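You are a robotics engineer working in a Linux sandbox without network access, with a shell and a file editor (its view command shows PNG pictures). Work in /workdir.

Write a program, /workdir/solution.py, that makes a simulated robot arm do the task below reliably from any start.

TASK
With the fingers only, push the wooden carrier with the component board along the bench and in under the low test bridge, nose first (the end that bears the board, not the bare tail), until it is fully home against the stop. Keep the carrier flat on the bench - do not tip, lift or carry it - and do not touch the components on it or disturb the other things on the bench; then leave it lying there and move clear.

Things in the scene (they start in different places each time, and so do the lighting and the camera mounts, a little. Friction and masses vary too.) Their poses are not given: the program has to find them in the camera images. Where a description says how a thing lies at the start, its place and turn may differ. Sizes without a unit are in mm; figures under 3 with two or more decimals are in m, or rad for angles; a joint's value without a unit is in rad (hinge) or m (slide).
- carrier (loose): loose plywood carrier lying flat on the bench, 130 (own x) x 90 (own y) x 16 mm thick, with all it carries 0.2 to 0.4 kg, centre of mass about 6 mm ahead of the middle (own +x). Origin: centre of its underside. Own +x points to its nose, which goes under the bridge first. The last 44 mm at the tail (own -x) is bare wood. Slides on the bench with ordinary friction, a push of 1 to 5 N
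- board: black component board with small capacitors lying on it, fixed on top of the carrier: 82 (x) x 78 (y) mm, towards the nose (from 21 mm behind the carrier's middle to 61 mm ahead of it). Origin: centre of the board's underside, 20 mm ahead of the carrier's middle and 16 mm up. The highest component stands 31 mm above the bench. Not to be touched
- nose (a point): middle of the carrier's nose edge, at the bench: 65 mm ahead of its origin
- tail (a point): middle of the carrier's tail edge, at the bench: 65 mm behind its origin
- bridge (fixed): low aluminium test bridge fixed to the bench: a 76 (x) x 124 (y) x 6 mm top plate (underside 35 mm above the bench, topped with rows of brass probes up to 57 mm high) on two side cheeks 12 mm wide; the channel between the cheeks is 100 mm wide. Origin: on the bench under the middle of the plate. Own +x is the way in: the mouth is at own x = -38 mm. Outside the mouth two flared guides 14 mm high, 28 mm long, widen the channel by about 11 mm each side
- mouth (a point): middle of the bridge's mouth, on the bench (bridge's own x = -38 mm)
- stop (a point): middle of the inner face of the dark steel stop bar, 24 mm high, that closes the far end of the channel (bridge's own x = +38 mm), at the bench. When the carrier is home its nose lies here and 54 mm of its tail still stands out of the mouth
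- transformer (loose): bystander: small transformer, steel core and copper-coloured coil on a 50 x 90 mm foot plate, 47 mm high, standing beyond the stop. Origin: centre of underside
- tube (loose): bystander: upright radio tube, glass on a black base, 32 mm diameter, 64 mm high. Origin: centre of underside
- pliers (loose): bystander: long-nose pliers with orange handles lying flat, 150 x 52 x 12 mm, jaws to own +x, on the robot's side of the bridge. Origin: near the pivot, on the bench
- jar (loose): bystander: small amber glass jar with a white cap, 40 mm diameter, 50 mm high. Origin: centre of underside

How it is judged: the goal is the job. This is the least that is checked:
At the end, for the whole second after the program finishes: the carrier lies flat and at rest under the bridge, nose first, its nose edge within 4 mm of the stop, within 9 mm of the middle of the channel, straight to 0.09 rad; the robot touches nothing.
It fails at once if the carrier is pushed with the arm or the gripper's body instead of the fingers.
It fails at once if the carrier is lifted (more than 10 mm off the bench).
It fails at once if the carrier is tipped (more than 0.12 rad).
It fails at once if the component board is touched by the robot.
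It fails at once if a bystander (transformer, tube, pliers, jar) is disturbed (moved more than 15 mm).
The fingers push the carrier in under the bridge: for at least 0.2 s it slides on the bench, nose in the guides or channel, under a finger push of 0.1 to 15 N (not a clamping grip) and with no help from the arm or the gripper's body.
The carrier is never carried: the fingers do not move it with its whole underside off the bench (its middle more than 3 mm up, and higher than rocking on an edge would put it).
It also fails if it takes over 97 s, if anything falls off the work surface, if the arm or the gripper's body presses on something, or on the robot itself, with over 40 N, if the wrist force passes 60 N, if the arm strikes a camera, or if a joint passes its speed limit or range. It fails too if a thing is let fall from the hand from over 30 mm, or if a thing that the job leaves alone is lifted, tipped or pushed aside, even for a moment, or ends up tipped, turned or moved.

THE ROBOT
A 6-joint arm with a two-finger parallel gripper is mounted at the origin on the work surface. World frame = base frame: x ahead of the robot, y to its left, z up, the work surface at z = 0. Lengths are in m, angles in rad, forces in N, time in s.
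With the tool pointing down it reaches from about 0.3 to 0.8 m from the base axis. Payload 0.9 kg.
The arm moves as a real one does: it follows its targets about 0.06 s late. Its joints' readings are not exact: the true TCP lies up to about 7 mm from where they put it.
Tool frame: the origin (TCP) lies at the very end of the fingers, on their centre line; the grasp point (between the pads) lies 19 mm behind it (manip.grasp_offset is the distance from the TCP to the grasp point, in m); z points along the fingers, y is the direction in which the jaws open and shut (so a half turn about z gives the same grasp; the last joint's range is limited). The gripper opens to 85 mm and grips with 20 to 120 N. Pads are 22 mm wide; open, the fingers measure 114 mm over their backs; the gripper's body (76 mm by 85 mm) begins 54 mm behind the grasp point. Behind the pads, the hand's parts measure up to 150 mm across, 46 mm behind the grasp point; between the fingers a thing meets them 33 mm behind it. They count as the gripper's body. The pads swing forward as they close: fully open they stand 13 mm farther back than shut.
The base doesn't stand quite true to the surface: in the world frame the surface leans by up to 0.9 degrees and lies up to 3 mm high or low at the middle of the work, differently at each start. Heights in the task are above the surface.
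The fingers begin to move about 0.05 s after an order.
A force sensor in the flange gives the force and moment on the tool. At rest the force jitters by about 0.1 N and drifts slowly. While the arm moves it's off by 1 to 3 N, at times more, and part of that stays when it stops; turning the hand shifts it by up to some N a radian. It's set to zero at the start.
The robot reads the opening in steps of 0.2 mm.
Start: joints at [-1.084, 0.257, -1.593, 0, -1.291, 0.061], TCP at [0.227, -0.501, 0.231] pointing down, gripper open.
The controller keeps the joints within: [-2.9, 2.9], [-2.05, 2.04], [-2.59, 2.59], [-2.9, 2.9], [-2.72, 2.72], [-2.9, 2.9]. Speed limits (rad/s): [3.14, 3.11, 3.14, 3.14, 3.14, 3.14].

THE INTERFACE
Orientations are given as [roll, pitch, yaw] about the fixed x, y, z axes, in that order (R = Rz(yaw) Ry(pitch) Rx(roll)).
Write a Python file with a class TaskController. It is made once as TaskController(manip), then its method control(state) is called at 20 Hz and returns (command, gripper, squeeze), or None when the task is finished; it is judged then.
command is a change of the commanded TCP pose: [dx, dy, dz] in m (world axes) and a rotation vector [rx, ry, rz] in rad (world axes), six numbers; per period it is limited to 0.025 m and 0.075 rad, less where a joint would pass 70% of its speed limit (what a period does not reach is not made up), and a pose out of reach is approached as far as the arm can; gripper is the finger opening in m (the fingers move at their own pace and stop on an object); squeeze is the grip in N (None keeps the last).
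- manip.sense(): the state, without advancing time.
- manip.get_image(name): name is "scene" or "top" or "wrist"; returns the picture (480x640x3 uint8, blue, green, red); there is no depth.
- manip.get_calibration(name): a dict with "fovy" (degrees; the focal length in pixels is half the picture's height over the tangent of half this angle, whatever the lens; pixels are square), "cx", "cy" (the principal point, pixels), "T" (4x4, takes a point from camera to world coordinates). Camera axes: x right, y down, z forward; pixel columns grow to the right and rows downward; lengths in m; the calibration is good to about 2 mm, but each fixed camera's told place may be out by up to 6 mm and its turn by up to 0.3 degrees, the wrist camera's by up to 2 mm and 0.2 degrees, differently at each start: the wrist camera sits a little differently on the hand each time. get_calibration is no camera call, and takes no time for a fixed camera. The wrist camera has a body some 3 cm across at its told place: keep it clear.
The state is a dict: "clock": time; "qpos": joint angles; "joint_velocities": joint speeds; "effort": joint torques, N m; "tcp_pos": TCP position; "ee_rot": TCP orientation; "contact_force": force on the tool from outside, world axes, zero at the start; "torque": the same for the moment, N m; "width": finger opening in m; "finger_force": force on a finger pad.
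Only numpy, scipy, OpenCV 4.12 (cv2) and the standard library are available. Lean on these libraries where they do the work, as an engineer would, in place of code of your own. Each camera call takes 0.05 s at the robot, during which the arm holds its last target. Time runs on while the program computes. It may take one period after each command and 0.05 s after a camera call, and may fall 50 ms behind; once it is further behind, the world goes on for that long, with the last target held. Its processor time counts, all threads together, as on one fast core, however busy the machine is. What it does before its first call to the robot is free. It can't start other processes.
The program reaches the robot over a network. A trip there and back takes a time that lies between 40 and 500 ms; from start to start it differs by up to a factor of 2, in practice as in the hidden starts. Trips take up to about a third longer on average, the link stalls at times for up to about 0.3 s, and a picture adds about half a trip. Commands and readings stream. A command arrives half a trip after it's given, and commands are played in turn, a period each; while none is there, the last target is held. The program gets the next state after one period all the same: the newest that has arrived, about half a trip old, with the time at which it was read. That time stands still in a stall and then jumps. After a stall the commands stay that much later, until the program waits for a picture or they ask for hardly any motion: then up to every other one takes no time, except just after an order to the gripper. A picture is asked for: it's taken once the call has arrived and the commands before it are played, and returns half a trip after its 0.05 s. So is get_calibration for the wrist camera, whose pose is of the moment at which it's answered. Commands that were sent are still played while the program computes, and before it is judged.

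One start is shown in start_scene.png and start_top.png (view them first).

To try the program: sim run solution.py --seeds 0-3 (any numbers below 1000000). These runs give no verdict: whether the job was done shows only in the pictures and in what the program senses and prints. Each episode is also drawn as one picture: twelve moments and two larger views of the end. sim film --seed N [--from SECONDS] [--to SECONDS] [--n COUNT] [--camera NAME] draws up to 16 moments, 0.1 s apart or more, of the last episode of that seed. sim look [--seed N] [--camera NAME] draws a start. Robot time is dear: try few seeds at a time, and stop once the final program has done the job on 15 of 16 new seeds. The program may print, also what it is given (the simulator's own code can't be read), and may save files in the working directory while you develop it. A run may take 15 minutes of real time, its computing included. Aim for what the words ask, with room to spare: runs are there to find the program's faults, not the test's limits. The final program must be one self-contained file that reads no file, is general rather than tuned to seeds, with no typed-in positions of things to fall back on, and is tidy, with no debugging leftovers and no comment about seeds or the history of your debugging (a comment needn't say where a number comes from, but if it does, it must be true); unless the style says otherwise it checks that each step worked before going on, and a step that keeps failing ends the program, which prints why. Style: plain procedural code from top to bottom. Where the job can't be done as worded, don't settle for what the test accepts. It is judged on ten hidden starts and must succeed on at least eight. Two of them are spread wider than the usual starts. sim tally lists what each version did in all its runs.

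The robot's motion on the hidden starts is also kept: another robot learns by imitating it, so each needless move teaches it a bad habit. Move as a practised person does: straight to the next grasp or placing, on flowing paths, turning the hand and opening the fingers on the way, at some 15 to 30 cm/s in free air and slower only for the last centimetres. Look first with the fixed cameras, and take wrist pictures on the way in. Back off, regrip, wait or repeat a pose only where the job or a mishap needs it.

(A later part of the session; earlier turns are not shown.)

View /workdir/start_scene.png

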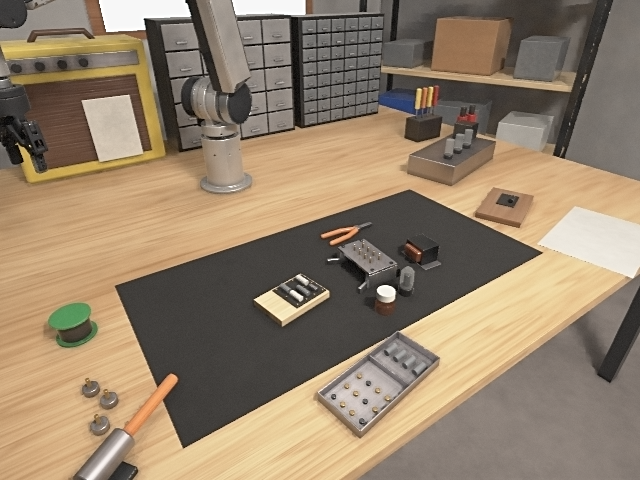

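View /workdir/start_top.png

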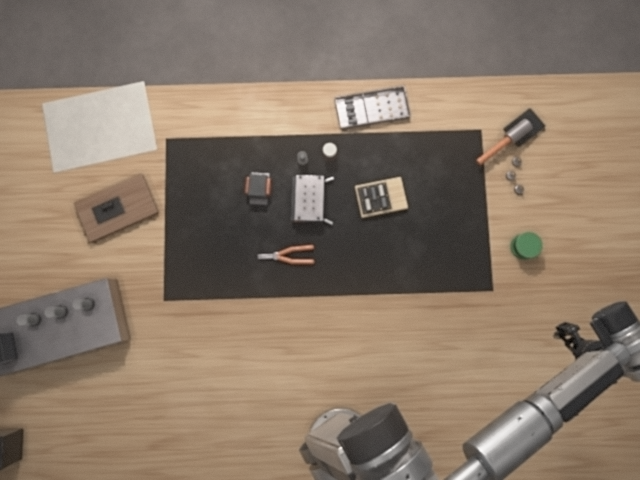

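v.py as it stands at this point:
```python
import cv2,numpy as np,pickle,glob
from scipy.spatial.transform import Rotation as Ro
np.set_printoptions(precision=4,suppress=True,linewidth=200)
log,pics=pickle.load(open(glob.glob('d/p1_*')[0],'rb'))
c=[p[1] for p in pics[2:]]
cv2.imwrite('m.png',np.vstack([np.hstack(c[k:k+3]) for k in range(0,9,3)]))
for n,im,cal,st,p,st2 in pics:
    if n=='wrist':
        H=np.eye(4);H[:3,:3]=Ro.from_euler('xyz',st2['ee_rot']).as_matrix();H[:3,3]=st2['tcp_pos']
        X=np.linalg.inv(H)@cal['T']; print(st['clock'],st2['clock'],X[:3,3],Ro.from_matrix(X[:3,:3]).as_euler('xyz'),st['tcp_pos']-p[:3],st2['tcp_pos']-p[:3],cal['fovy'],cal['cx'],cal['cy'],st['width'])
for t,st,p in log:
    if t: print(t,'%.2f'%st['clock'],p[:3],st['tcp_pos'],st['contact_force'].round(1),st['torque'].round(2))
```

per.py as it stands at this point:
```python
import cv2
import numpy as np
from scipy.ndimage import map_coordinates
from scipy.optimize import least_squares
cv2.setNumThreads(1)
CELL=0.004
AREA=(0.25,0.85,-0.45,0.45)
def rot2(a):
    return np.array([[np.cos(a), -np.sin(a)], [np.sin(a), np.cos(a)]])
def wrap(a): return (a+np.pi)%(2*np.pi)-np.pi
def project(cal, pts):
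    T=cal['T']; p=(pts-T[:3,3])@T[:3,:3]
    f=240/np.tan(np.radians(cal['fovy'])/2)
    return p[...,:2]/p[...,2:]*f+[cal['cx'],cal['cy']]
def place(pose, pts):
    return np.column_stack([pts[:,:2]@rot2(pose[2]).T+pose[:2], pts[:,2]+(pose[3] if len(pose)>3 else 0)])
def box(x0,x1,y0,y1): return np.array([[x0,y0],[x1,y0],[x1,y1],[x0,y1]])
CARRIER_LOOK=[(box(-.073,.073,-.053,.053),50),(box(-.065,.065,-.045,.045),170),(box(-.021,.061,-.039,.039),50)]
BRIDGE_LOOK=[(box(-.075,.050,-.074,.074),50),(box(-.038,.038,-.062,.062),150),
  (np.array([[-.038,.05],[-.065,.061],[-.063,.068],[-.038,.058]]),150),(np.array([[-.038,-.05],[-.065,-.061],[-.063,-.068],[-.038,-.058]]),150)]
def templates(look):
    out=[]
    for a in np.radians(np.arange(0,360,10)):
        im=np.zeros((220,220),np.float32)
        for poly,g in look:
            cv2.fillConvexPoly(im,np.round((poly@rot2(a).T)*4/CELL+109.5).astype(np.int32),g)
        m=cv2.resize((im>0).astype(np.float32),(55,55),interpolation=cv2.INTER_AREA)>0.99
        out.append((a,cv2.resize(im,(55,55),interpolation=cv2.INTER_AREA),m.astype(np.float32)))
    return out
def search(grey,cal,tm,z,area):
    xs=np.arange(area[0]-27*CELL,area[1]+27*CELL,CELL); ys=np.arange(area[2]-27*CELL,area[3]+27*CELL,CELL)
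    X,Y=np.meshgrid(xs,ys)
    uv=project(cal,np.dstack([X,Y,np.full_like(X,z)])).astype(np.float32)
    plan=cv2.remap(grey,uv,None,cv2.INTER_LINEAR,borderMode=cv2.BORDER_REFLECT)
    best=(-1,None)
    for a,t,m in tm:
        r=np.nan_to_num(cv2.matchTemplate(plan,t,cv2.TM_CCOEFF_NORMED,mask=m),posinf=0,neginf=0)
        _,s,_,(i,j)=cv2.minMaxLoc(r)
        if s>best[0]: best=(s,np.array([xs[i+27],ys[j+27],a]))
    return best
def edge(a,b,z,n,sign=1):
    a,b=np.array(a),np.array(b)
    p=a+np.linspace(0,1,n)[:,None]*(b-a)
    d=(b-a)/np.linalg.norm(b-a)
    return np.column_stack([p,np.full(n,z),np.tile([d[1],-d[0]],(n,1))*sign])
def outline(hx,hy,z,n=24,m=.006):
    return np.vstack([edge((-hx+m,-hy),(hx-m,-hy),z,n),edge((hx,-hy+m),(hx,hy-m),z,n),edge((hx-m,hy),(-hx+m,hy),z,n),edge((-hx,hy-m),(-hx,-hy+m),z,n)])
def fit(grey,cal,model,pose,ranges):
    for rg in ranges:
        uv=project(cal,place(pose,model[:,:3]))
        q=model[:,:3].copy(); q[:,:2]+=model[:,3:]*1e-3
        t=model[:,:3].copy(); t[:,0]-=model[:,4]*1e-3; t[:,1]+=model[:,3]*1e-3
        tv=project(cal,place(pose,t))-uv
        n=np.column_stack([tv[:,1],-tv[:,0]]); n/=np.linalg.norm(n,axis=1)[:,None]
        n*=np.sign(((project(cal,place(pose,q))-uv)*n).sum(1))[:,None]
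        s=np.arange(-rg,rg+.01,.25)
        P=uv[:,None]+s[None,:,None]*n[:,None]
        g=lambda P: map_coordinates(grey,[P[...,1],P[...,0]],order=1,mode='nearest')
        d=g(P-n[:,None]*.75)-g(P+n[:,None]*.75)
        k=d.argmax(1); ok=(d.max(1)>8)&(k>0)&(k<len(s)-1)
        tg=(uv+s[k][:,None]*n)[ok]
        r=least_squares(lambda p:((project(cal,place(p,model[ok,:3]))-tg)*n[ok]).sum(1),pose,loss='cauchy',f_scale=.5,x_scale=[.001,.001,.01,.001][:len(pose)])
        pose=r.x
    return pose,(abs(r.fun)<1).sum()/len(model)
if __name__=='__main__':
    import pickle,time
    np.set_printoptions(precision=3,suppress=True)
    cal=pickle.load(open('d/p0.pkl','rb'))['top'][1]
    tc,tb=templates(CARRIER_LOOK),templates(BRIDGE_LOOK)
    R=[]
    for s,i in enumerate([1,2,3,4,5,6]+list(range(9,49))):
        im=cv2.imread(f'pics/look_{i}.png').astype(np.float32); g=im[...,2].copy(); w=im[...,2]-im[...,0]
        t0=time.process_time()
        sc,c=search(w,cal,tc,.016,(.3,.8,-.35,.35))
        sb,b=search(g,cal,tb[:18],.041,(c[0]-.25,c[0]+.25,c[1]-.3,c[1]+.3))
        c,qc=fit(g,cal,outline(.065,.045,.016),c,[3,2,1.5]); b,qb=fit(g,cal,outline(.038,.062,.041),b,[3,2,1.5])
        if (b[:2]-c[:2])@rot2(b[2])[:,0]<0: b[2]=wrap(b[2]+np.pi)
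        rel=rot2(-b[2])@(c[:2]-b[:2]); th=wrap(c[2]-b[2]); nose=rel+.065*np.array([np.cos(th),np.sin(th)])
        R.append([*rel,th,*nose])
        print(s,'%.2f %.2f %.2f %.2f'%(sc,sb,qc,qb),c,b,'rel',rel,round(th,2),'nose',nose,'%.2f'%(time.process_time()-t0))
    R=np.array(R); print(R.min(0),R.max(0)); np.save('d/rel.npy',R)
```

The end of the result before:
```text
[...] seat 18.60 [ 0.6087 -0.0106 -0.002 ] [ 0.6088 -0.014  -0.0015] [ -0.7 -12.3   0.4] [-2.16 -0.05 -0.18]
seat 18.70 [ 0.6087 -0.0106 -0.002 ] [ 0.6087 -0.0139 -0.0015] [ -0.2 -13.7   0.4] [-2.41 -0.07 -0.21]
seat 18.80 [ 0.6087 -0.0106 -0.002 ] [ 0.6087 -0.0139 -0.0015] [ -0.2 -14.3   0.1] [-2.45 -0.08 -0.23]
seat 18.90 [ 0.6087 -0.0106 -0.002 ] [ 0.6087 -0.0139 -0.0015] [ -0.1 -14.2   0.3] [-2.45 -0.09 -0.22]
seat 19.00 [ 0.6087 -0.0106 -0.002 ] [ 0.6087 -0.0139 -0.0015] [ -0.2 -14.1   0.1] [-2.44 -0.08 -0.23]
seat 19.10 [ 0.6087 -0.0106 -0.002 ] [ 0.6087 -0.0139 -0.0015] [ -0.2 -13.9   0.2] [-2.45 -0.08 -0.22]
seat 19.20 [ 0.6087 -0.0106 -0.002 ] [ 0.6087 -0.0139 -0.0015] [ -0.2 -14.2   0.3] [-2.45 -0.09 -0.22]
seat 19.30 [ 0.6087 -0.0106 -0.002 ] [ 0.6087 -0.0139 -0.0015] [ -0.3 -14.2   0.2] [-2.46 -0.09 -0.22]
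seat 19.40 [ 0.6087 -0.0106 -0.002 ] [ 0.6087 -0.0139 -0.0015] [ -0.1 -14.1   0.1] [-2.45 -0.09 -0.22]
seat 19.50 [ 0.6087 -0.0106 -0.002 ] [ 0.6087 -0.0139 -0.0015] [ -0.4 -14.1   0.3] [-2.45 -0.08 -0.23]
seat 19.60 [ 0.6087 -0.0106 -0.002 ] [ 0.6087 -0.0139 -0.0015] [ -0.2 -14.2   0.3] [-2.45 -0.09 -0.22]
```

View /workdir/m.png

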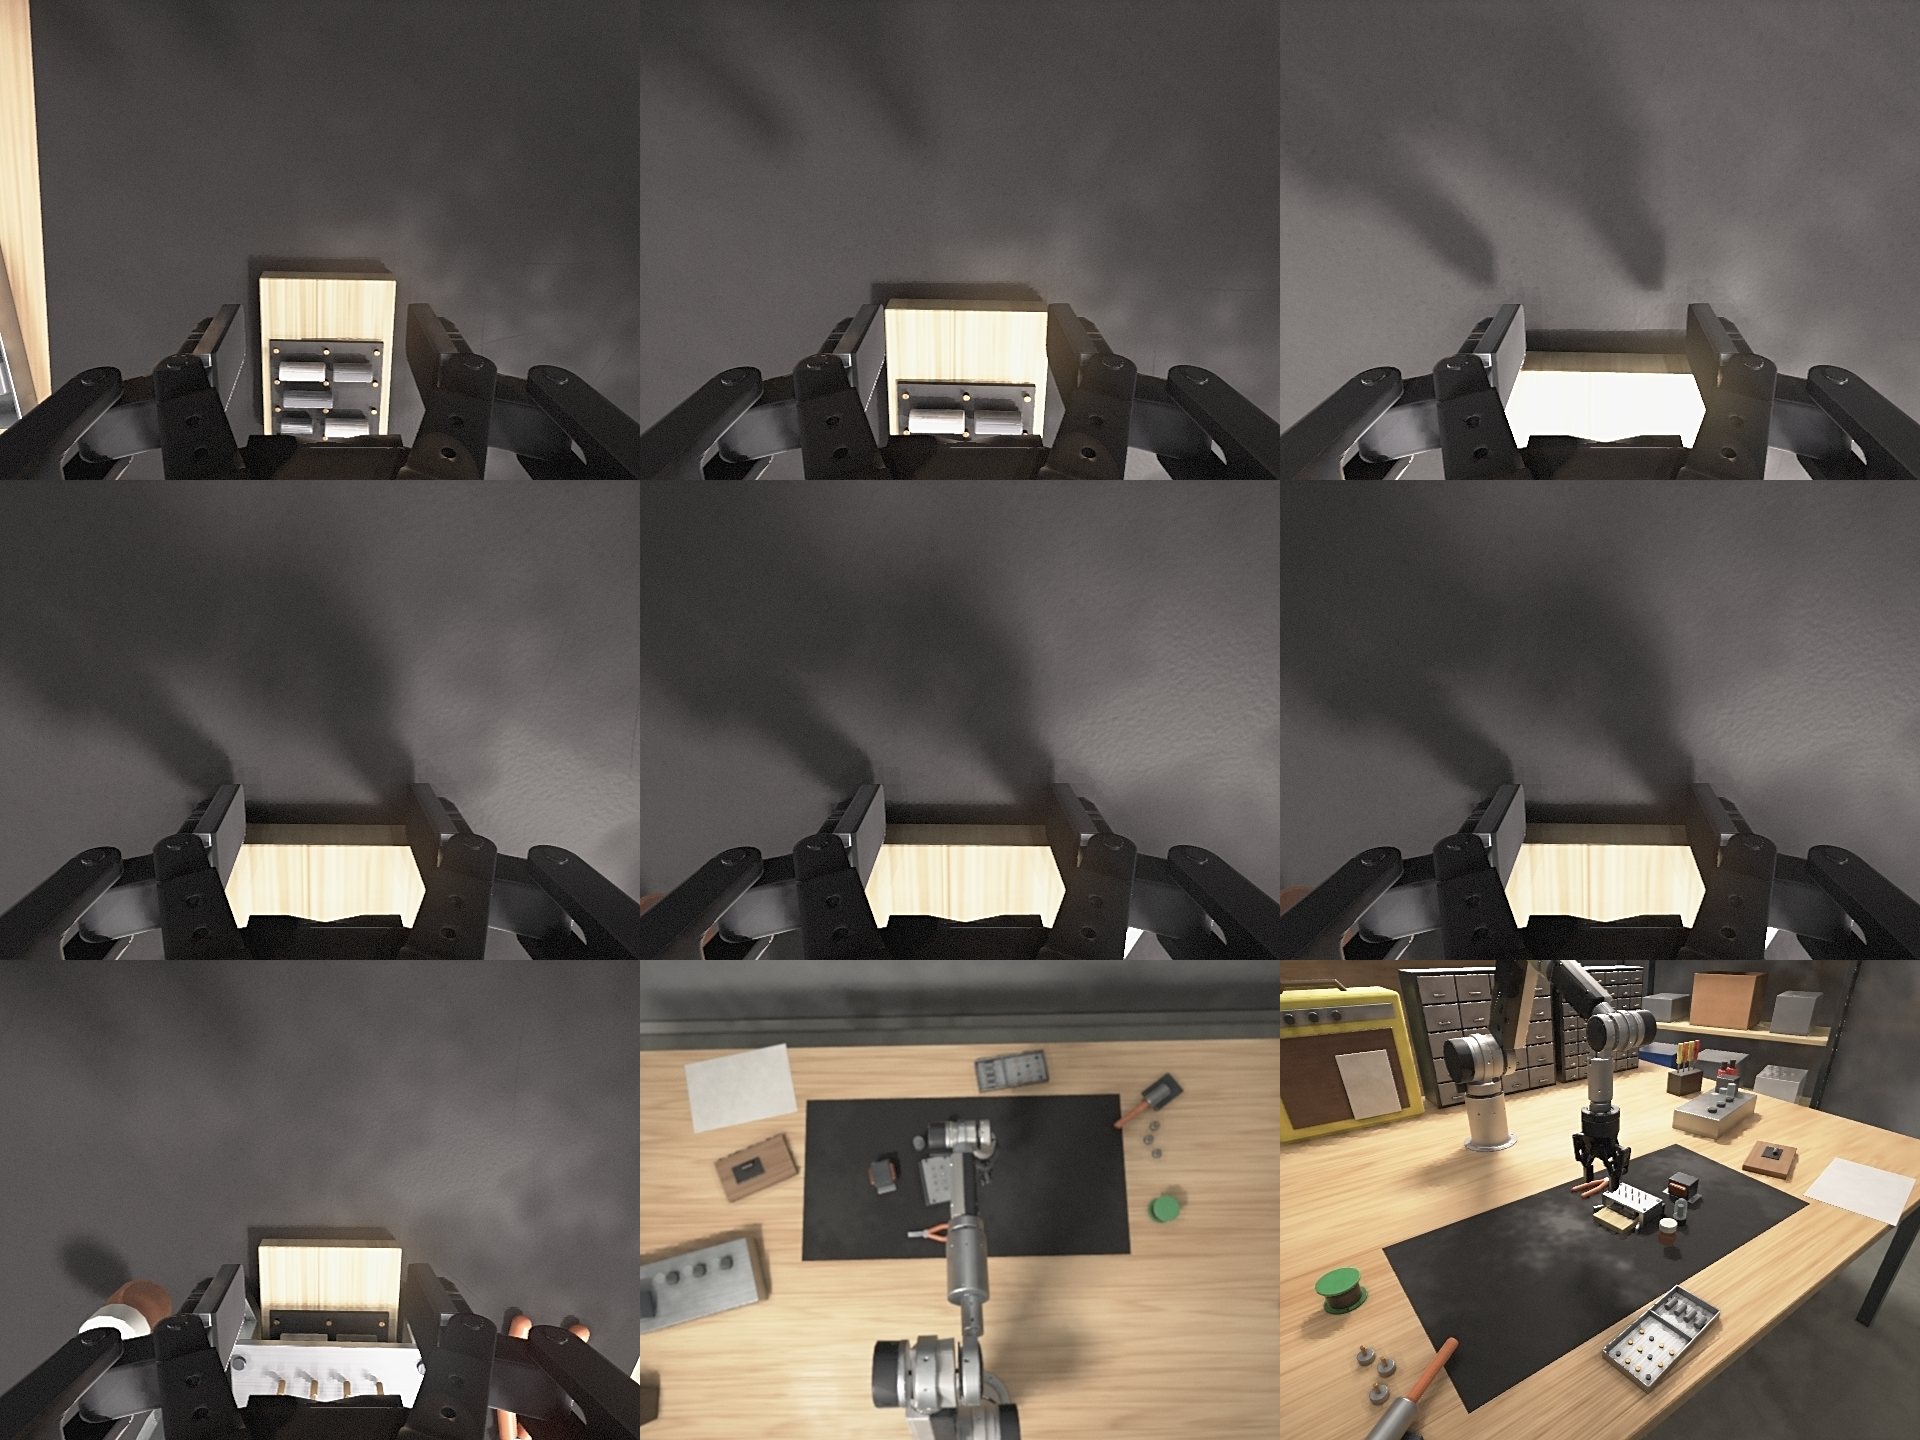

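```bash
cd /workdir; cat > v.py <<'E'
from per import *
import pickle,glob
np.set_printoptions(precision=4,suppress=True,linewidth=200)
log,pics=pickle.load(open(glob.glob('d/p1_*')[0],'rb'))
out=[]
for k,c0 in ((2,[.6276,-.0958,1.692,-.004]),(3,[.6276,-.0958,1.692,-.004]),(8,[.5930,.0600,1.753,-.004])):
  n,im,cal,st,p,st2=pics[k]
  L={2:.04,3:.0,8:-.03}[k]
  m=np.vstack([edge((-.06,-.045),(L,-.045),.016,30),edge((L,.045),(-.06,.045),.016,30),edge((-.065,.04),(-.065,-.04),.016,30)])
  for ch in (2,1,0):
    g=im[...,ch].astype(np.float32)
    c,q=fit(g,cal,m,np.array(c0),[14,8,3,2]); print(k,ch,c,q)
  if k==8: print('tcp at stop in carrier frame',rot2(-c[2])@(np.array([.6092,-.0141])-c[:2]))
  v=cv2.resize(im[240:440,220:440],None,fx=4,fy=4,interpolation=cv2.INTER_CUBIC)
  for P in (outline(.065,.045,.016),outline(.065,.045,0),outline(.041,.039,.016)+[.02,0,0,0,0],outline(.041,.039,.019)+[.02,0,0,0,0])+((outline(.038,.062,.041)+[.027,0,0,0,0],outline(.038,.062,.035)+[.027,0,0,0,0]) if k==8 else ()):
    for u in project(cal,place(c,P[:,:3])): cv2.circle(v,tuple(np.round((u-[220,240]+.5)*4-.5).astype(int)),1,(0,0,255),-1)
  out.append(v)
cv2.imwrite('m.png',np.hstack([out[0],out[2]]))
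print(pics[2][1][310,252:270].T,pics[2][1][266:286,330].T,pics[8][1][372:395,330].T)
E
python3 v.py
```

View /workdir/m.png

```text
2 2 [ 0.6291 -0.1053  1.6785 -0.0037] 1.0
2 1 [ 0.6291 -0.1052  1.6785 -0.0037] 1.0
2 0 [ 0.629  -0.1052  1.6784 -0.0038] 1.0
3 2 [ 0.7227 -0.8768  1.6916 -0.0041] 0.0
3 1 [ 0.7223 -0.873   1.6915 -0.0041] 0.0
3 0 [ 0.7221 -0.8718  1.6915 -0.0041] 0.0
8 2 [ 0.5943  0.0636  1.7389 -0.0026] 1.0
8 1 [ 0.5943  0.0636  1.7386 -0.0027] 1.0
8 0 [ 0.5943  0.0636  1.7392 -0.0027] 1.0
tcp at stop in carrier frame [-0.0791 -0.0017]
[[ 42  31  41  34  29  27  11   0 123 203 223 218 210 209 211 208 202 186]
 [ 43  33  43  36  31  31  18   0 142 226 250 245 237 236 239 238 234 221]
 [ 46  35  46  39  34  35  24   9 152 238 255 255 246 244 248 248 246 235]] [[ 53  58  57  52  51  45  65  78  78  74  70  66  57 122 220 229 222 220 220 220]
 [ 60  65  65  60  60  55  77  92  93  90  88  86  79 146 245 255 247 244 244 243]
 [ 71  77  76  72  73  68  91 106 108 105 103 101  94 160 255 255 255 251 250 249]] [[ 37  29  34  20  16  24  10   0   0 109 140 126 123 118 161 244 237 237 237 234 234 237 237]
 [ 40  32  37  23  18  27  14   5   0 123 158 146 143 134 172 251 240 237 237 234 233 236 236]
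 [ 44  36  41  27  22  31  18  11   0 134 171 160 157 147 182 255 244 240 239 236 235 238 238]]
```

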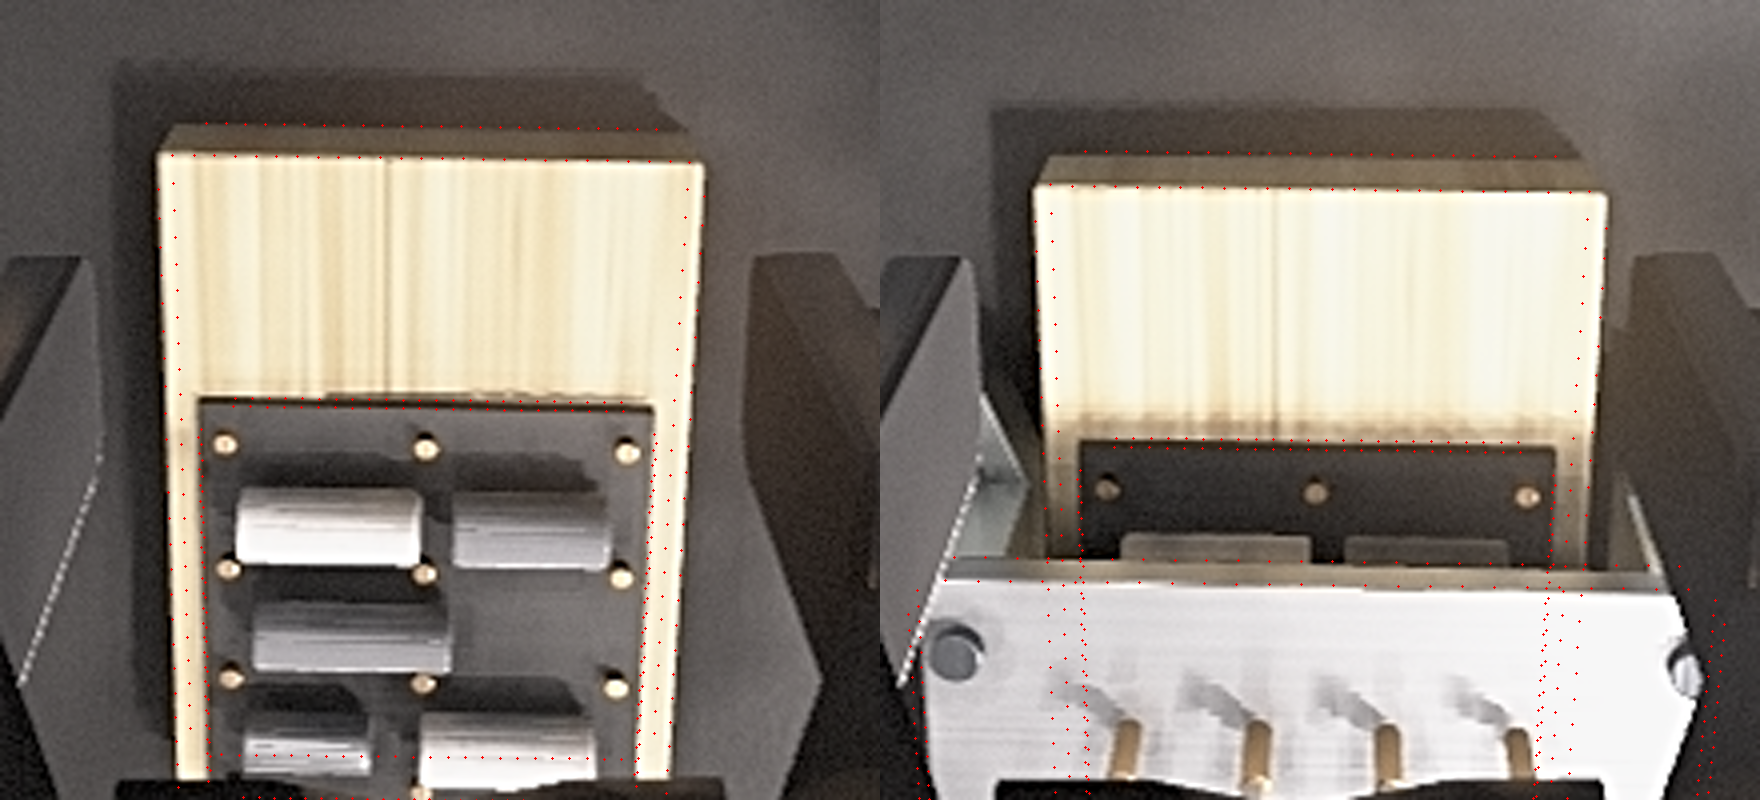

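```bash
cd /workdir; cat > solution.py <<'E'
"""Push the carrier in under the test bridge with two spread fingers.

The top camera finds the carrier and the bridge. On the way in, the wrist camera
places the carrier (and with it the bridge) in the arm's own frame. Two fingers on
one edge steer the carrier without slipping as long as the path is gentle enough, so
such a path is planned through the guides. A carrier too far off line for that is
first pushed on line from its side. The stop is found by force and the result is
checked by a last wrist picture.

Things have poses [x, y, yaw, bench height]; the hand has [x, y, yaw, TCP height].
"""
import cv2
import numpy as np
from scipy.ndimage import convolve1d, map_coordinates
from scipy.optimize import least_squares

PERIOD = 0.05
PICTURE_TRIES = 3
MAX_PUSHES = 5

# Carrier and bridge, in their own frames.
HALF_LENGTH, HALF_WIDTH, THICKNESS = 0.065, 0.045, 0.016
MASS_X = 0.006
PLATE_TOP = 0.041
GUIDE_TIP_X, MOUTH_X, STOP_X = -0.066, -0.038, 0.038
HOME_X = STOP_X - HALF_LENGTH
# How far from the middle the carrier's sides may be along the way in, margins taken off.
LANE_X = [GUIDE_TIP_X - 0.102, GUIDE_TIP_X - 0.002, MOUTH_X]
LANE_HALF_WIDTH = [0.255, 0.055, 0.047]

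# Hand.
OPENING = 0.070
TIP_SETBACK = 0.008        # the fingertips stand this far behind the TCP at OPENING
TIP_HEIGHT = 0.0075        # of the fingertips over the bench while pushing
FINGER_REACH = 0.012       # from the TCP to the edge being pushed
STANDOFF = 0.014           # gap at which the fingers come down beside an edge
HIGH_LOOK, LOW_LOOK = 0.12, 0.085
# The wrist picture is free above FINGER_ROW, and between the fingers down to PALM_ROW.
FINGER_ROW, PALM_ROW, GAP_HALF_COLUMNS = 290, 422, 92

# Limits within which the carrier follows the fingers without slipping or pivoting.
MAX_SIDE_RATIO = 0.3       # sideways over forward force
MAX_LEVER = 0.026          # offset of the push from the middle between the fingers
TAIL_FRICTION_RADIUS, SIDE_FRICTION_RADIUS = 0.072, 0.058
MAX_SIDE_SHIFT = 0.012     # of the hand along the carrier's side

# Motion.
TRAVEL_SPEED, LANDING_SPEED, PUSH_SPEED, SEAT_SPEED = 0.27, 0.12, 0.07, 0.012
TURN_LENGTH = 0.2          # a radian of hand turn takes as long as this much travel
SEAT_GAP = 0.004           # the last stretch before the stop is made by feel
SEAT_LEAD = 0.0045         # the target never leads the arm by more, which caps the force
SEAT_OVERRUN = 0.008
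SEAT_FORCE, JAM_FORCE = 4.0, 15.0

# Top camera search: the arm's reach ahead of it (x from, x to, y from, y to).
WORK_AREA = (0.3, 0.8, -0.45, 0.45)
CELL, PATCH = 0.004, 55


class JobFailed(Exception):
    """A step kept failing; the message says why."""


# ---------------------------------------------------------------- geometry

def wrap(angle):
    return (angle + np.pi) % (2 * np.pi) - np.pi


def turn(xy, angle):
    """Rotate planar points about the origin."""
    xy = np.asarray(xy)
    c, s = np.cos(angle), np.sin(angle)
    return np.stack([c * xy[..., 0] - s * xy[..., 1], s * xy[..., 0] + c * xy[..., 1]], -1)


def compose(frame, local):
    """The pose(s) `local`, given in `frame`, in the frame's own parent."""
    frame, local = np.asarray(frame), np.asarray(local)
    xy = frame[..., :2] + turn(local[..., :2], frame[..., 2])
    return np.concatenate([xy, frame[..., 2:] + local[..., 2:]], -1)


def relative(frame, pose):
    """`pose` as seen from `frame`."""
    return np.r_[turn(pose[:2] - frame[:2], -frame[2]), wrap(pose[2] - frame[2]), pose[3] - frame[3]]


def project(calibration, points):
    """Pixels of world points."""
    camera = calibration["T"]
    p = (points - camera[:3, 3]) @ camera[:3, :3]
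    focal = 240 / np.tan(np.radians(calibration["fovy"]) / 2)
    return p[..., :2] / p[..., 2:] * focal + [calibration["cx"], calibration["cy"]]


def rectangle(x0, x1, y0, y1):
    return np.array([[x0, y0], [x1, y0], [x1, y1], [x0, y1]])


# ---------------------------------------------------------------- vision

def edge_model(corners, height, dark_inside=False):
    """Points along an outline as rows [x, y, direction towards the dark side, height]."""
    rows = []
    for a, b in zip(corners, np.roll(corners, -1, axis=0)):
        outward = np.arctan2(a[0] - b[0], b[1] - a[1])
        for u in np.linspace(0.06, 0.94, 24):
            rows.append([*(a + u * (b - a)), outward + np.pi * dark_inside, height])
    return np.array(rows)


def make_templates(layers, degrees):
    """Plan views (yaw, picture, mask) of (polygon, brightness) layers painted in turn."""
    templates = []
    for yaw in np.radians(degrees):
        fine = np.zeros((4 * PATCH, 4 * PATCH), np.float32)
        for polygon, brightness in layers:
            pixels = turn(polygon, yaw) * 4 / CELL + 2 * PATCH - 0.5
            cv2.fillConvexPoly(fine, np.round(pixels).astype(np.int32), brightness)
        picture, cover = (cv2.resize(layer, (PATCH, PATCH), interpolation=cv2.INTER_AREA)
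                          for layer in (fine, np.sign(fine)))
        templates.append((yaw, picture, (cover > 0.99).astype(np.float32)))
    return templates


CARRIER_SHAPE = rectangle(-HALF_LENGTH, HALF_LENGTH, -HALF_WIDTH, HALF_WIDTH)
BOARD_SHAPE = rectangle(-0.021, 0.061, -0.039, 0.039)
PLATE_SHAPE = rectangle(MOUTH_X, STOP_X, -0.062, 0.062)
CARRIER_OUTLINE = edge_model(CARRIER_SHAPE, THICKNESS)
CARRIER_EDGES = np.vstack([CARRIER_OUTLINE, edge_model(BOARD_SHAPE, THICKNESS + 0.001, dark_inside=True)])
PLATE_EDGES = edge_model(PLATE_SHAPE, PLATE_TOP)
CARRIER_TEMPLATES = make_templates(
    [(rectangle(-0.073, 0.073, -0.053, 0.053), 1), (CARRIER_SHAPE, 3), (BOARD_SHAPE, 1)], range(0, 360, 10))
PLATE_TEMPLATES = make_templates(
    [(rectangle(-0.056, 0.056, -0.074, 0.074), 1), (PLATE_SHAPE, 3)], range(0, 180, 10))


def match_templates(channel, calibration, templates, height, area):
    """Best (score, pose) of the templates in a plan view of `area` at `height`."""
    half = PATCH // 2
    xs = np.arange(area[0] - half * CELL, area[1] + half * CELL, CELL)
    ys = np.arange(area[2] - half * CELL, area[3] + half * CELL, CELL)
    pixels = project(calibration, np.dstack(np.meshgrid(xs, ys, [height])))
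    plan = cv2.remap(channel, pixels.astype(np.float32), None, cv2.INTER_LINEAR, borderMode=cv2.BORDER_REFLECT)
    matches = []
    for yaw, picture, mask in templates:
        scores = cv2.matchTemplate(plan, picture, cv2.TM_CCOEFF_NORMED, mask=mask)
        _, score, _, (i, j) = cv2.minMaxLoc(np.nan_to_num(scores, posinf=0, neginf=0))
        matches.append((score, np.array([xs[i + half], ys[j + half], yaw, 0.0])))
    return max(matches, key=lambda match: match[0])


def edge_pixels(calibration, edges, pose):
    return project(calibration, compose(pose, edges)[..., [0, 1, 3]])


def edge_normals(calibration, edges, pose):
    """Unit vectors in the picture across each edge, from bright to dark."""
    along = edge_pixels(calibration, compose(edges, [0, 0.001, 0, 0]), pose) - edge_pixels(calibration, edges, pose)
    return turn(along, np.pi / 2) / np.linalg.norm(along, axis=1, keepdims=True)


def contrast(grey, pixels, step):
    """Brightness a step before the pixels less that a step after them."""
    before, after = (map_coordinates(grey, [p[..., 1], p[..., 0]], order=1, mode="nearest")
                     for p in (pixels - step, pixels + step))
    return before - after


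def fit_edges(grey, calibration, edges, pose, fit_height):
    """Refine a pose that is right to a few pixels. Returns it and the share of edge points that agree."""
    free = 4 if fit_height else 3
    for reach in (3.5, 2.5, 1.5):
        pixels, normals = edge_pixels(calibration, edges, pose), edge_normals(calibration, edges, pose)
        shifts = np.arange(-reach, reach + 0.1, 0.25)
        profiles = contrast(grey, pixels[:, None] + shifts[:, None] * normals[:, None], 0.75 * normals[:, None])
        best = shifts[profiles.argmax(1)]
        found = (profiles.max(1) > 10) & (np.abs(best) < reach)
        if found.sum() < 20:
            return pose, 0.0

        def residuals(change):
            moved = edge_pixels(calibration, edges, pose + np.pad(change, (0, 4 - free))) - pixels
            return np.r_[((moved * normals).sum(1) - best)[found], 20 * change]

        fit = least_squares(residuals, np.zeros(free), loss="cauchy", f_scale=0.5, x_scale="jac")
        pose = pose + np.pad(fit.x, (0, 4 - free))
    return pose, np.sum(np.abs(fit.fun[:-free]) < 1) / len(edges)


def clear_of_hand(calibration, pixels):
    """Which pixels of a wrist picture the hand leaves free."""
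    in_gap = np.abs(pixels[..., 0] - calibration["cx"]) < GAP_HALF_COLUMNS
    return pixels[..., 1] < np.where(in_gap, PALM_ROW, FINGER_ROW)


def survey(manip):
    """Poses of the carrier and the bridge from the top camera."""
    calibration = manip.get_calibration("top")
    for _ in range(PICTURE_TRIES):
        blue, _, red = cv2.split(manip.get_image("top").astype(np.float32))
        carrier_score, carrier = match_templates(red - blue, calibration, CARRIER_TEMPLATES, THICKNESS, WORK_AREA)
        ahead = compose(carrier, [0.2, 0, 0, 0])
        area = np.repeat(ahead[:2], 2) + [-0.2, 0.2, -0.2, 0.2]
        bridge_score, bridge = match_templates(red, calibration, PLATE_TEMPLATES, PLATE_TOP, area)
        if relative(bridge, carrier)[0] > 0:  # the mouth is the side that faces the carrier
            bridge[2] -= np.pi
        carrier, carrier_share = fit_edges(red, calibration, CARRIER_OUTLINE, carrier, fit_height=False)
        bridge, bridge_share = fit_edges(red, calibration, PLATE_EDGES, bridge, fit_height=False)
        if min(carrier_score, bridge_score) > 0.55 and min(carrier_share, bridge_share) > 0.35:
            return carrier, bridge
    raise JobFailed("the top camera does not show the carrier and the bridge clearly")


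def locate_carrier(manip, guess, bridge):
    """The carrier's pose from the wrist camera, given a guess good to some 25 mm and 0.2 rad."""
    edges = CARRIER_EDGES[compose(relative(bridge, guess), CARRIER_EDGES)[:, 0] < MOUTH_X - 0.005]
    steps = np.arange(-0.026, 0.027, 0.002)
    offsets = np.stack(np.meshgrid(steps, steps, [0], [0]), -1).reshape(-1, 1, 4)
    for attempt in range(PICTURE_TRIES):
        grey = manip.get_image("wrist")[..., 1].astype(np.float32)
        calibration = manip.get_calibration("wrist")
        # Let the edges vote for a rough pose; other yaws are tried only if the guessed one failed.
        candidates = []
        for yaw in np.arange(-2 * attempt, 2 * attempt + 1) * 0.05:
            poses = compose(guess + [0, 0, yaw, 0], offsets)
            pixels = edge_pixels(calibration, edges, poses)
            votes = np.tanh(contrast(grey, pixels, 2.5 * edge_normals(calibration, edges, guess)) / 40)
            tally = (votes * clear_of_hand(calibration, pixels)).sum(1)
            candidates.append((tally.max(), poses[tally.argmax(), 0]))
        rough = max(candidates, key=lambda candidate: candidate[0])[1]
        visible = clear_of_hand(calibration, edge_pixels(calibration, edges, rough))
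        pose, share = fit_edges(grey, calibration, edges[visible], rough, fit_height=True)
        if share > 0.55 and abs(pose[3]) < 0.018:
            return pose
    raise JobFailed("the wrist camera does not show the carrier where it should be")


# ---------------------------------------------------------------- push planning (bridge frame)

def slide(start, forward, sideways, turning):
    """Carrier poses from steps of its centre of mass, given in the carrier's own axes."""
    yaw = start[2] + np.r_[0, np.cumsum(turning)]
    steps = turn(np.column_stack([forward, sideways]), (yaw[1:] + yaw[:-1]) / 2)
    centre = compose(start, [MASS_X, 0, 0, 0])[:2] + np.vstack([[0, 0], np.cumsum(steps, axis=0)])
    return compose(np.column_stack([centre, yaw, np.full(len(yaw), start[3])]), [-MASS_X, 0, 0, 0])


def plan_tail_push(start):
    """The gentlest path home when pushed at the tail, and whether it stays in the lane."""
    knots, count = 6, 40
    spread = np.array([np.interp(np.linspace(0, knots - 1, count), range(knots), row) for row in np.eye(knots)])
    flanks = np.array([[x, y, 0, 0] for x in (HALF_LENGTH, 0.04, 0.015, -0.01) for y in (-HALF_WIDTH, HALF_WIDTH)])
    distance = max(HOME_X - start[0], 0.002)

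    def path_of(controls):
        step = np.full(count, distance * (1 + 0.2 * controls[-1]) / count)
        ratio = MAX_SIDE_RATIO * controls[:knots] @ spread
        lever = MAX_LEVER * controls[knots:-1] @ spread
        curvature = -((HALF_LENGTH + MASS_X) * ratio + lever) / TAIL_FRICTION_RADIUS ** 2
        return slide(start, step, step * ratio, step * curvature)

    def overhang(path):
        points = compose(path[:, None], flanks)
        return np.maximum(np.abs(points[..., 1]) - np.interp(points[..., 0], LANE_X, LANE_HALF_WIDTH), 0).max(1)

    def residuals(controls):
        path = path_of(controls)
        miss = (path[-1, :3] - [HOME_X, 0, 0]) / [0.0002, 0.0003, 0.003]
        return np.r_[overhang(path) / 0.0002, miss, path[-count // 4:, 2] / 0.05, controls[:-1]]

    path = path_of(least_squares(residuals, np.zeros(2 * knots + 1), bounds=(-1, 1), ftol=1e-3, max_nfev=40).x)
    return path, overhang(path).max() < 0.001 and abs(path[-1, 1]) < 0.002 and abs(path[-1, 2]) < 0.02


def plan_side_push(start):
    """The arc that best lines the carrier up when pushed at its side.

    Returns the path, the side to push on (+1 left, -1 right) and the hand's place along it.
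    """
    side = np.copysign(1, compose(start, [HALF_LENGTH, 0, 0, 0])[1])
    count = 16

    def path_of(controls):
        step = np.full(count, 0.1 * controls[0] / count)
        curvature = side * controls[1] * (MAX_LEVER + MAX_SIDE_SHIFT / 2) / SIDE_FRICTION_RADIUS ** 2
        return slide(start, 0 * step, -side * step, -step * curvature)

    def residuals(controls):
        end = path_of(controls)[-1]
        return [compose(end, [HALF_LENGTH, 0, 0, 0])[1] / 0.002, end[2] / 0.1, 0.5 * controls[1]]

    controls = least_squares(residuals, [0.3, 0], bounds=([0.02, -1], [1, 1])).x
    return path_of(controls), side, np.clip(MASS_X + controls[1] * MAX_LEVER, -MAX_SIDE_SHIFT, MAX_SIDE_SHIFT)


def plan_push(start):
    """The next push: (carrier path, hand pose on the carrier, push direction on the carrier, goes home)."""
    height = TIP_HEIGHT - TIP_SETBACK
    path, in_lane = plan_tail_push(start)
    if in_lane or compose(start, [HALF_LENGTH, 0, 0, 0])[0] > GUIDE_TIP_X + 0.005:
        return path, np.array([-HALF_LENGTH - FINGER_REACH, 0, -np.pi, height]), np.array([1, 0, 0, 0]), True
    path, side, shift = plan_side_push(start)
    hand = np.array([shift, side * (HALF_WIDTH + FINGER_REACH), -np.pi / 2, height])
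    return path, hand, np.array([0, -side, 0, 0]), False


def is_home(pose):
    return abs(pose[0] - HOME_X) < 0.005 and abs(pose[1]) < 0.008 and abs(pose[2]) < 0.06


# ---------------------------------------------------------------- motion
# These are generators of commands. `target` is the commanded hand pose, updated in place.

def hand_pose(state):
    return np.array([*state["tcp_pos"][:2], state["ee_rot"][2], state["tcp_pos"][2]])


def command(target, pose):
    dx, dy, dyaw, dz = pose - target
    target[:] = pose
    return np.array([dx, dy, dz, 0, 0, dyaw]), OPENING, None


def glide(manip, target, legs, guarded=True):
    """Move smoothly through (pose, speed) legs, rounding the corners.

    Returns the forces met on the way, or None if the hand was blocked.
    """
    poses = np.array([target] + [pose for pose, _ in legs])
    poses[:, 2] = np.unwrap(poses[:, 2])
    change = np.diff(poses, axis=0)
    lengths = np.maximum(np.linalg.norm(change[:, [0, 1, 3]], axis=1), TURN_LENGTH * np.abs(change[:, 2]))
    times = np.r_[0, np.cumsum(lengths / [speed for _, speed in legs])]
    window = np.hanning(9)
    ticks = np.arange(-2 * PERIOD, times[-1] + 4 * PERIOD, PERIOD)
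    track = np.column_stack([np.interp(ticks, times, column) for column in poses.T])
    rest = manip.sense()["contact_force"].copy()
    forces = []
    for pose in convolve1d(track, window / window.sum(), axis=0, mode="nearest"):
        yield command(target, pose)
        state = manip.sense()
        forces.append(state["contact_force"].copy())
        if guarded and np.linalg.norm(forces[-1] - rest) > JAM_FORCE:
            back = hand_pose(state) - target
            back[2] = wrap(back[2])
            for _ in range(2):
                yield command(target, target + back / 2)
            return None
    return np.array(forces)


def seat(manip, target, heading, sliding_force):
    """Creep along `heading` until the force rises over that of sliding. Returns whether it did."""
    start = target.copy()
    for _ in range(round(8 / PERIOD)):
        state = manip.sense()
        if (sliding_force - state["contact_force"])[:2] @ heading > SEAT_FORCE:
            return True
        reached = state["tcp_pos"][:2]
        if (reached - start[:2]) @ heading > SEAT_GAP + SEAT_OVERRUN:
            break
        step = np.clip(SEAT_LEAD - (target[:2] - reached) @ heading, 0, SEAT_SPEED * PERIOD)
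        yield command(target, target + np.r_[step * heading, 0, 0])
    return False


def look_pose(carrier, hand, direction, height):
    """Above the place where the fingers will come down."""
    return compose(carrier, hand - (STANDOFF + 0.008) * direction + [0, 0, 0, height])


# ---------------------------------------------------------------- the job

def job(manip):
    target = hand_pose(manip.sense())
    carrier, bridge = survey(manip)
    start = relative(bridge, carrier)
    path, hand, direction, goes_home = plan_push(start)

    # Fly in, then move both things from the top camera's frame into the arm's own.
    if (yield from glide(manip, target, [(look_pose(carrier, hand, direction, HIGH_LOOK), TRAVEL_SPEED)])) is None:
        raise JobFailed("the hand met something on the way to the carrier")
    seen = locate_carrier(manip, carrier, bridge)
    carrier, bridge = seen, compose(seen, relative(carrier, bridge))

    for _ in range(MAX_PUSHES):
        # Come down beside the edge and push along the planned path.
        beside = compose(carrier, hand - STANDOFF * direction)
        if goes_home:
            path = path[path[:, 0] < HOME_X - SEAT_GAP - 0.001]
            path = np.vstack([path, [HOME_X - SEAT_GAP, 0, 0, start[3]]])
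        legs = [(beside + [0, 0, 0, 0.03], TRAVEL_SPEED), (beside, LANDING_SPEED)]
        legs += [(pose, PUSH_SPEED) for pose in compose(compose(bridge, path), hand)]
        forces = yield from glide(manip, target, legs)
        seated = False
        if forces is None:
            print("The push was blocked; looking again.")
        elif goes_home:
            seated = yield from seat(manip, target, turn([1, 0], bridge[2]), np.median(forces[-12:], axis=0))

        # Ease off the edge, rise towards the tail and see where the carrier is.
        carrier = compose(target, relative(hand, np.zeros(4)))
        carrier[3] = bridge[3] + start[3]
        off = compose(carrier, hand - STANDOFF * direction)
        off[3] = target[3]
        tail_hand = np.array([-HALF_LENGTH - FINGER_REACH, 0, -np.pi, TIP_HEIGHT - TIP_SETBACK])
        legs = [(off, LANDING_SPEED), (off + [0, 0, 0, 0.045], TRAVEL_SPEED),
                (look_pose(carrier, tail_hand, np.array([1, 0, 0, 0]), LOW_LOOK), TRAVEL_SPEED)]
        yield from glide(manip, target, legs, guarded=False)
        carrier = locate_carrier(manip, carrier, bridge)
        start = relative(bridge, carrier)
        if seated and is_home(start):
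            print("The carrier is home against the stop.")
            return

        path, hand, direction, goes_home = plan_push(start)
        if not goes_home:
            yield from glide(manip, target, [(look_pose(carrier, hand, direction, LOW_LOOK), TRAVEL_SPEED)])
    raise JobFailed(f"the carrier is not home after {MAX_PUSHES} pushes")


class TaskController:
    def __init__(self, manip):
        self.commands = job(manip)

    def control(self, state):
        try:
            return next(self.commands, None)
        except JobFailed as reason:
            print(f"Giving up: {reason}.")
            return None
E
cat > t1.py <<'E'
import solution as S, numpy as np, cv2, pickle, glob, time
cv2.setNumThreads(1)
np.set_printoptions(precision=4,suppress=True,linewidth=200)
class M:
    def __init__(s,im,cal): s.im,s.cal=im,cal
    def get_image(s,n): return s.im
    def get_calibration(s,n): return s.cal
cal=pickle.load(open('d/p0.pkl','rb'))['top'][1]
old=np.load('d/rel.npy'); J=[]
for s,i in enumerate([1,2,3,4,5,6]+list(range(9,49))):
    im=cv2.imread(f'pics/look_{i}.png'); t=time.process_time()
    c,b=S.survey(M(im,cal)); r=S.relative(b,c); t1=time.process_time()
    path,hand,d,home=S.plan_push(r); t2=time.process_time()
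    w=cv2.erode(im.min(2)[100:300,200:460],cv2.getStructuringElement(cv2.MORPH_ELLIPSE,(11,11)))
    print(s,r[:3],r[:3]-old[s,:3],home,path[-1,:3],'' if home else S.plan_push(path[-1])[3],'%.2f %.2f'%(t1-t,t2-t1))
log,pics=pickle.load(open(glob.glob('d/p1_*')[0],'rb'))
b=np.array([.5885,.0988,1.753,0])
for k,c0 in ((2,[.6276,-.0958,1.692,0]),(3,[.6276,-.0958,1.692,0]),(8,[.5930,.0700,1.753,-.004])):
    t=time.process_time(); print(S.locate_carrier(M(*pics[k][1:3]),np.array(c0),b),time.process_time()-t)
rng=np.random.default_rng(0); n=0
for k in range(300):
    r=np.r_[rng.uniform([-.23,-.06,-.6],[-.155,.06,.6]),0]; q=r; seq=[]
    for j in range(4):
        path,hand,d,home=S.plan_push(q)
        if home: break
        q=path[-1]; seq.append(q[:3])
    n+=j>0
    if j>1 or (j and S.compose(q,S.CARRIER_OUTLINE)[:,0].max()>-.075): print(r,seq)
print(n)
E
python3 t1.py
```

```text
0 [-0.1775  0.0325  0.1574] [ 0.0001  0.0003 -0.0041] False [-0.1748 -0.0003  0.0047] True 0.40 0.03
1 [-0.1961 -0.0042 -0.062 ] [-0.     -0.0001  0.0014] True [-0.027 -0.    -0.   ]  0.35 0.03
2 [-0.1837  0.016  -0.3095] [ 0.     -0.0004  0.0019] True [-0.027 -0.    -0.   ]  0.34 0.04
3 [-0.2077 -0.0053 -0.2396] [-0.0001 -0.0002  0.0023] True [-0.027 -0.     0.   ]  0.32 0.03
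4 [-0.1831 -0.0082 -0.2341] [ 0.     -0.0001 -0.0015] False [-0.1808  0.006  -0.0891] True 0.33 0.03
5 [-0.2102 -0.007  -0.3203] [ 0.0001  0.001  -0.0058] True [-0.027 -0.     0.   ]  0.32 0.03
6 [-0.1689  0.0089 -0.1179] [ 0.0001 -0.      0.002 ] True [-0.027 -0.    -0.   ]  0.33 0.03
7 [-0.2     0.0267  0.2242] [ 0.      0.0006 -0.0026] False [-0.1967 -0.0007  0.0103] True 0.33 0.03
8 [-0.1736 -0.0055 -0.0895] [-0.0001 -0.0002  0.0017] True [-0.027 -0.    -0.   ]  0.33 0.03
9 [-0.1781  0.0292  0.2924] [-0.     -0.      0.0022] False [-0.1735 -0.0008  0.0115] True 0.33 0.04
10 [-0.1871 -0.0236  0.2309] [-0.     0.    -0.002] True [-0.027 -0.     0.   ]  0.33 0.04
11 [-0.2036  0.0297 -0.2546] [-0.0001 -0.     -0.0005] True [-0.027  0.    -0.   ]  0.38 0.03
12 [-0.1973 -0.0185 -0.2691] [0.     0.0001 0.0005] False [-0.1938  0.0032 -0.0472] True 0.38 0.04
13 [-0.2079  0.0304 -0.3468] [ 0.0001  0.0005 -0.0011] True [-0.027 -0.    -0.   ]  0.36 0.03
14 [-0.1842  0.0034  0.1483] [ 0.     -0.0001  0.    ] True [-0.027  0.    -0.   ]  0.37 0.04
15 [-0.1857 -0.0244 -0.1085] [-0.     -0.      0.0023] False [-0.1843  0.0004 -0.0055] True 0.36 0.03
16 [-0.1845 -0.0318  0.245 ] [ 0.      0.0001 -0.0001] True [-0.027 -0.     0.   ]  0.37 0.02
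17 [-0.2024 -0.0096  0.0769] [ 0.     -0.0006  0.0003] True [-0.027 -0.     0.   ]  0.38 0.03
18 [-0.1681  0.0042  0.051 ] [-0.0001 -0.0003  0.0003] True [-0.027  0.     0.   ]  0.37 0.03
19 [-0.1979  0.0157  0.0218] [ 0.     -0.0001 -0.0006] True [-0.027  0.    -0.   ]  0.37 0.03
20 [-0.1922 -0.0288  0.3371] [ 0.     -0.0009  0.0045] True [-0.027  0.     0.   ]  0.37 0.03
21 [-0.1849  0.0358 -0.2817] [ 0.     -0.0006 -0.0003] True [-0.027  0.    -0.   ]  0.36 0.03
22 [-0.1958  0.0359  0.2409] [0.0002 0.0001 0.0031] False [-0.1913 -0.0004  0.0061] True 0.39 0.03
23 [-0.181   0.0244 -0.1979] [ 0.0001  0.0002 -0.0007] True [-0.027  0.    -0.   ]  0.34 0.03
24 [-0.1866  0.0069 -0.303 ] [ 0.0001  0.0004 -0.0031] True [-0.027 -0.     0.   ]  0.39 0.06
25 [-0.2103 -0.0207  0.1987] [ 0.0001 -0.0003  0.0044] True [-0.027  0.     0.   ]  0.38 0.03
26 [-0.1737  0.0031 -0.2393] [-0.0001  0.0002 -0.0036] True [-0.027 -0.     0.   ]  0.36 0.04
27 [-0.1694  0.0199 -0.2114] [0.0001 0.0001 0.0007] True [-0.027  0.    -0.   ]  0.37 0.03
28 [-0.2088 -0.0124  0.319 ] [-0.0001 -0.0003  0.0004] True [-0.027  0.    -0.   ]  0.39 0.03
29 [-0.2106 -0.0334 -0.0934] [-0.0024 -0.0004 -0.0106] True [-0.027 -0.     0.   ]  0.38 0.04
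30 [-0.1789  0.0257 -0.2716] [-0.0001 -0.0003  0.002 ] True [-0.027  0.    -0.   ]  0.34 0.03
31 [-0.178  -0.0295 -0.2241] [ 0.0001 -0.0003  0.005 ] False [-0.1745  0.0006 -0.0084] True 0.36 0.03
32 [-0.1813  0.0328  0.1138] [-0.0001 -0.0003  0.0001] False [-0.1793 -0.0002  0.0032] True 0.40 0.03
33 [-0.1903 -0.014   0.0247] [ 0.0001 -0.0004  0.0007] True [-0.027 -0.     0.   ]  0.38 0.03
34 [-0.1883  0.0195  0.2817] [-0.     -0.0002  0.0014] False [-0.1845 -0.0033  0.0482] True 0.37 0.04
35 [-0.2103 -0.0358  0.3053] [ 0.0016 -0.002   0.0191] True [-0.027 -0.     0.   ]  0.41 0.02
36 [-0.1815  0.0015  0.259 ] [ 0.0001 -0.0003  0.0018] True [-0.027  0.    -0.   ]  0.40 0.06
37 [-0.1994 -0.0012 -0.2977] [0.0001 0.0001 0.0018] True [-0.027 -0.     0.   ]  0.38 0.05
38 [-0.1706 -0.0315 -0.005 ] [ 0.     -0.      0.0009] False [-0.1705  0.     -0.0001] True 0.39 0.03
39 [-0.1841  0.0205 -0.1923] [-0.     -0.0002  0.0034] True [-0.027  0.    -0.   ]  0.39 0.04
40 [-0.1808  0.0294 -0.1145] [-0.0001 -0.0002 -0.0009] True [-0.027  0.    -0.   ]  0.37 0.03
41 [-0.1766 -0.0094  0.0583] [-0.      0.0004 -0.004 ] True [-0.027 -0.    -0.   ]  0.40 0.01
42 [-0.2068  0.0335  0.2019] [-0.0001 -0.0004  0.0025] False [-0.2033 -0.0004  0.0058] True 0.40 0.05
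43 [-0.1881 -0.0209 -0.1743] [-0.0003 -0.0021 -0.0097] False [-0.1861  0.0008 -0.0122] True 0.39 0.03
44 [-0.204   0.0245 -0.1109] [ 0.0003 -0.0001  0.0026] True [-0.027  0.    -0.   ]  0.35 0.03
45 [-0.1922  0.019   0.0557] [-0.     -0.     -0.0074] True [-0.027  0.    -0.   ]  0.36 0.03
[ 0.6292 -0.1053  1.6758 -0.0039] 0.050205158000000694
[ 0.629  -0.1058  1.6714 -0.0056] 0.03971715099999784
[ 0.5943  0.0637  1.7377 -0.003 ] 0.01770363400000008
152
```

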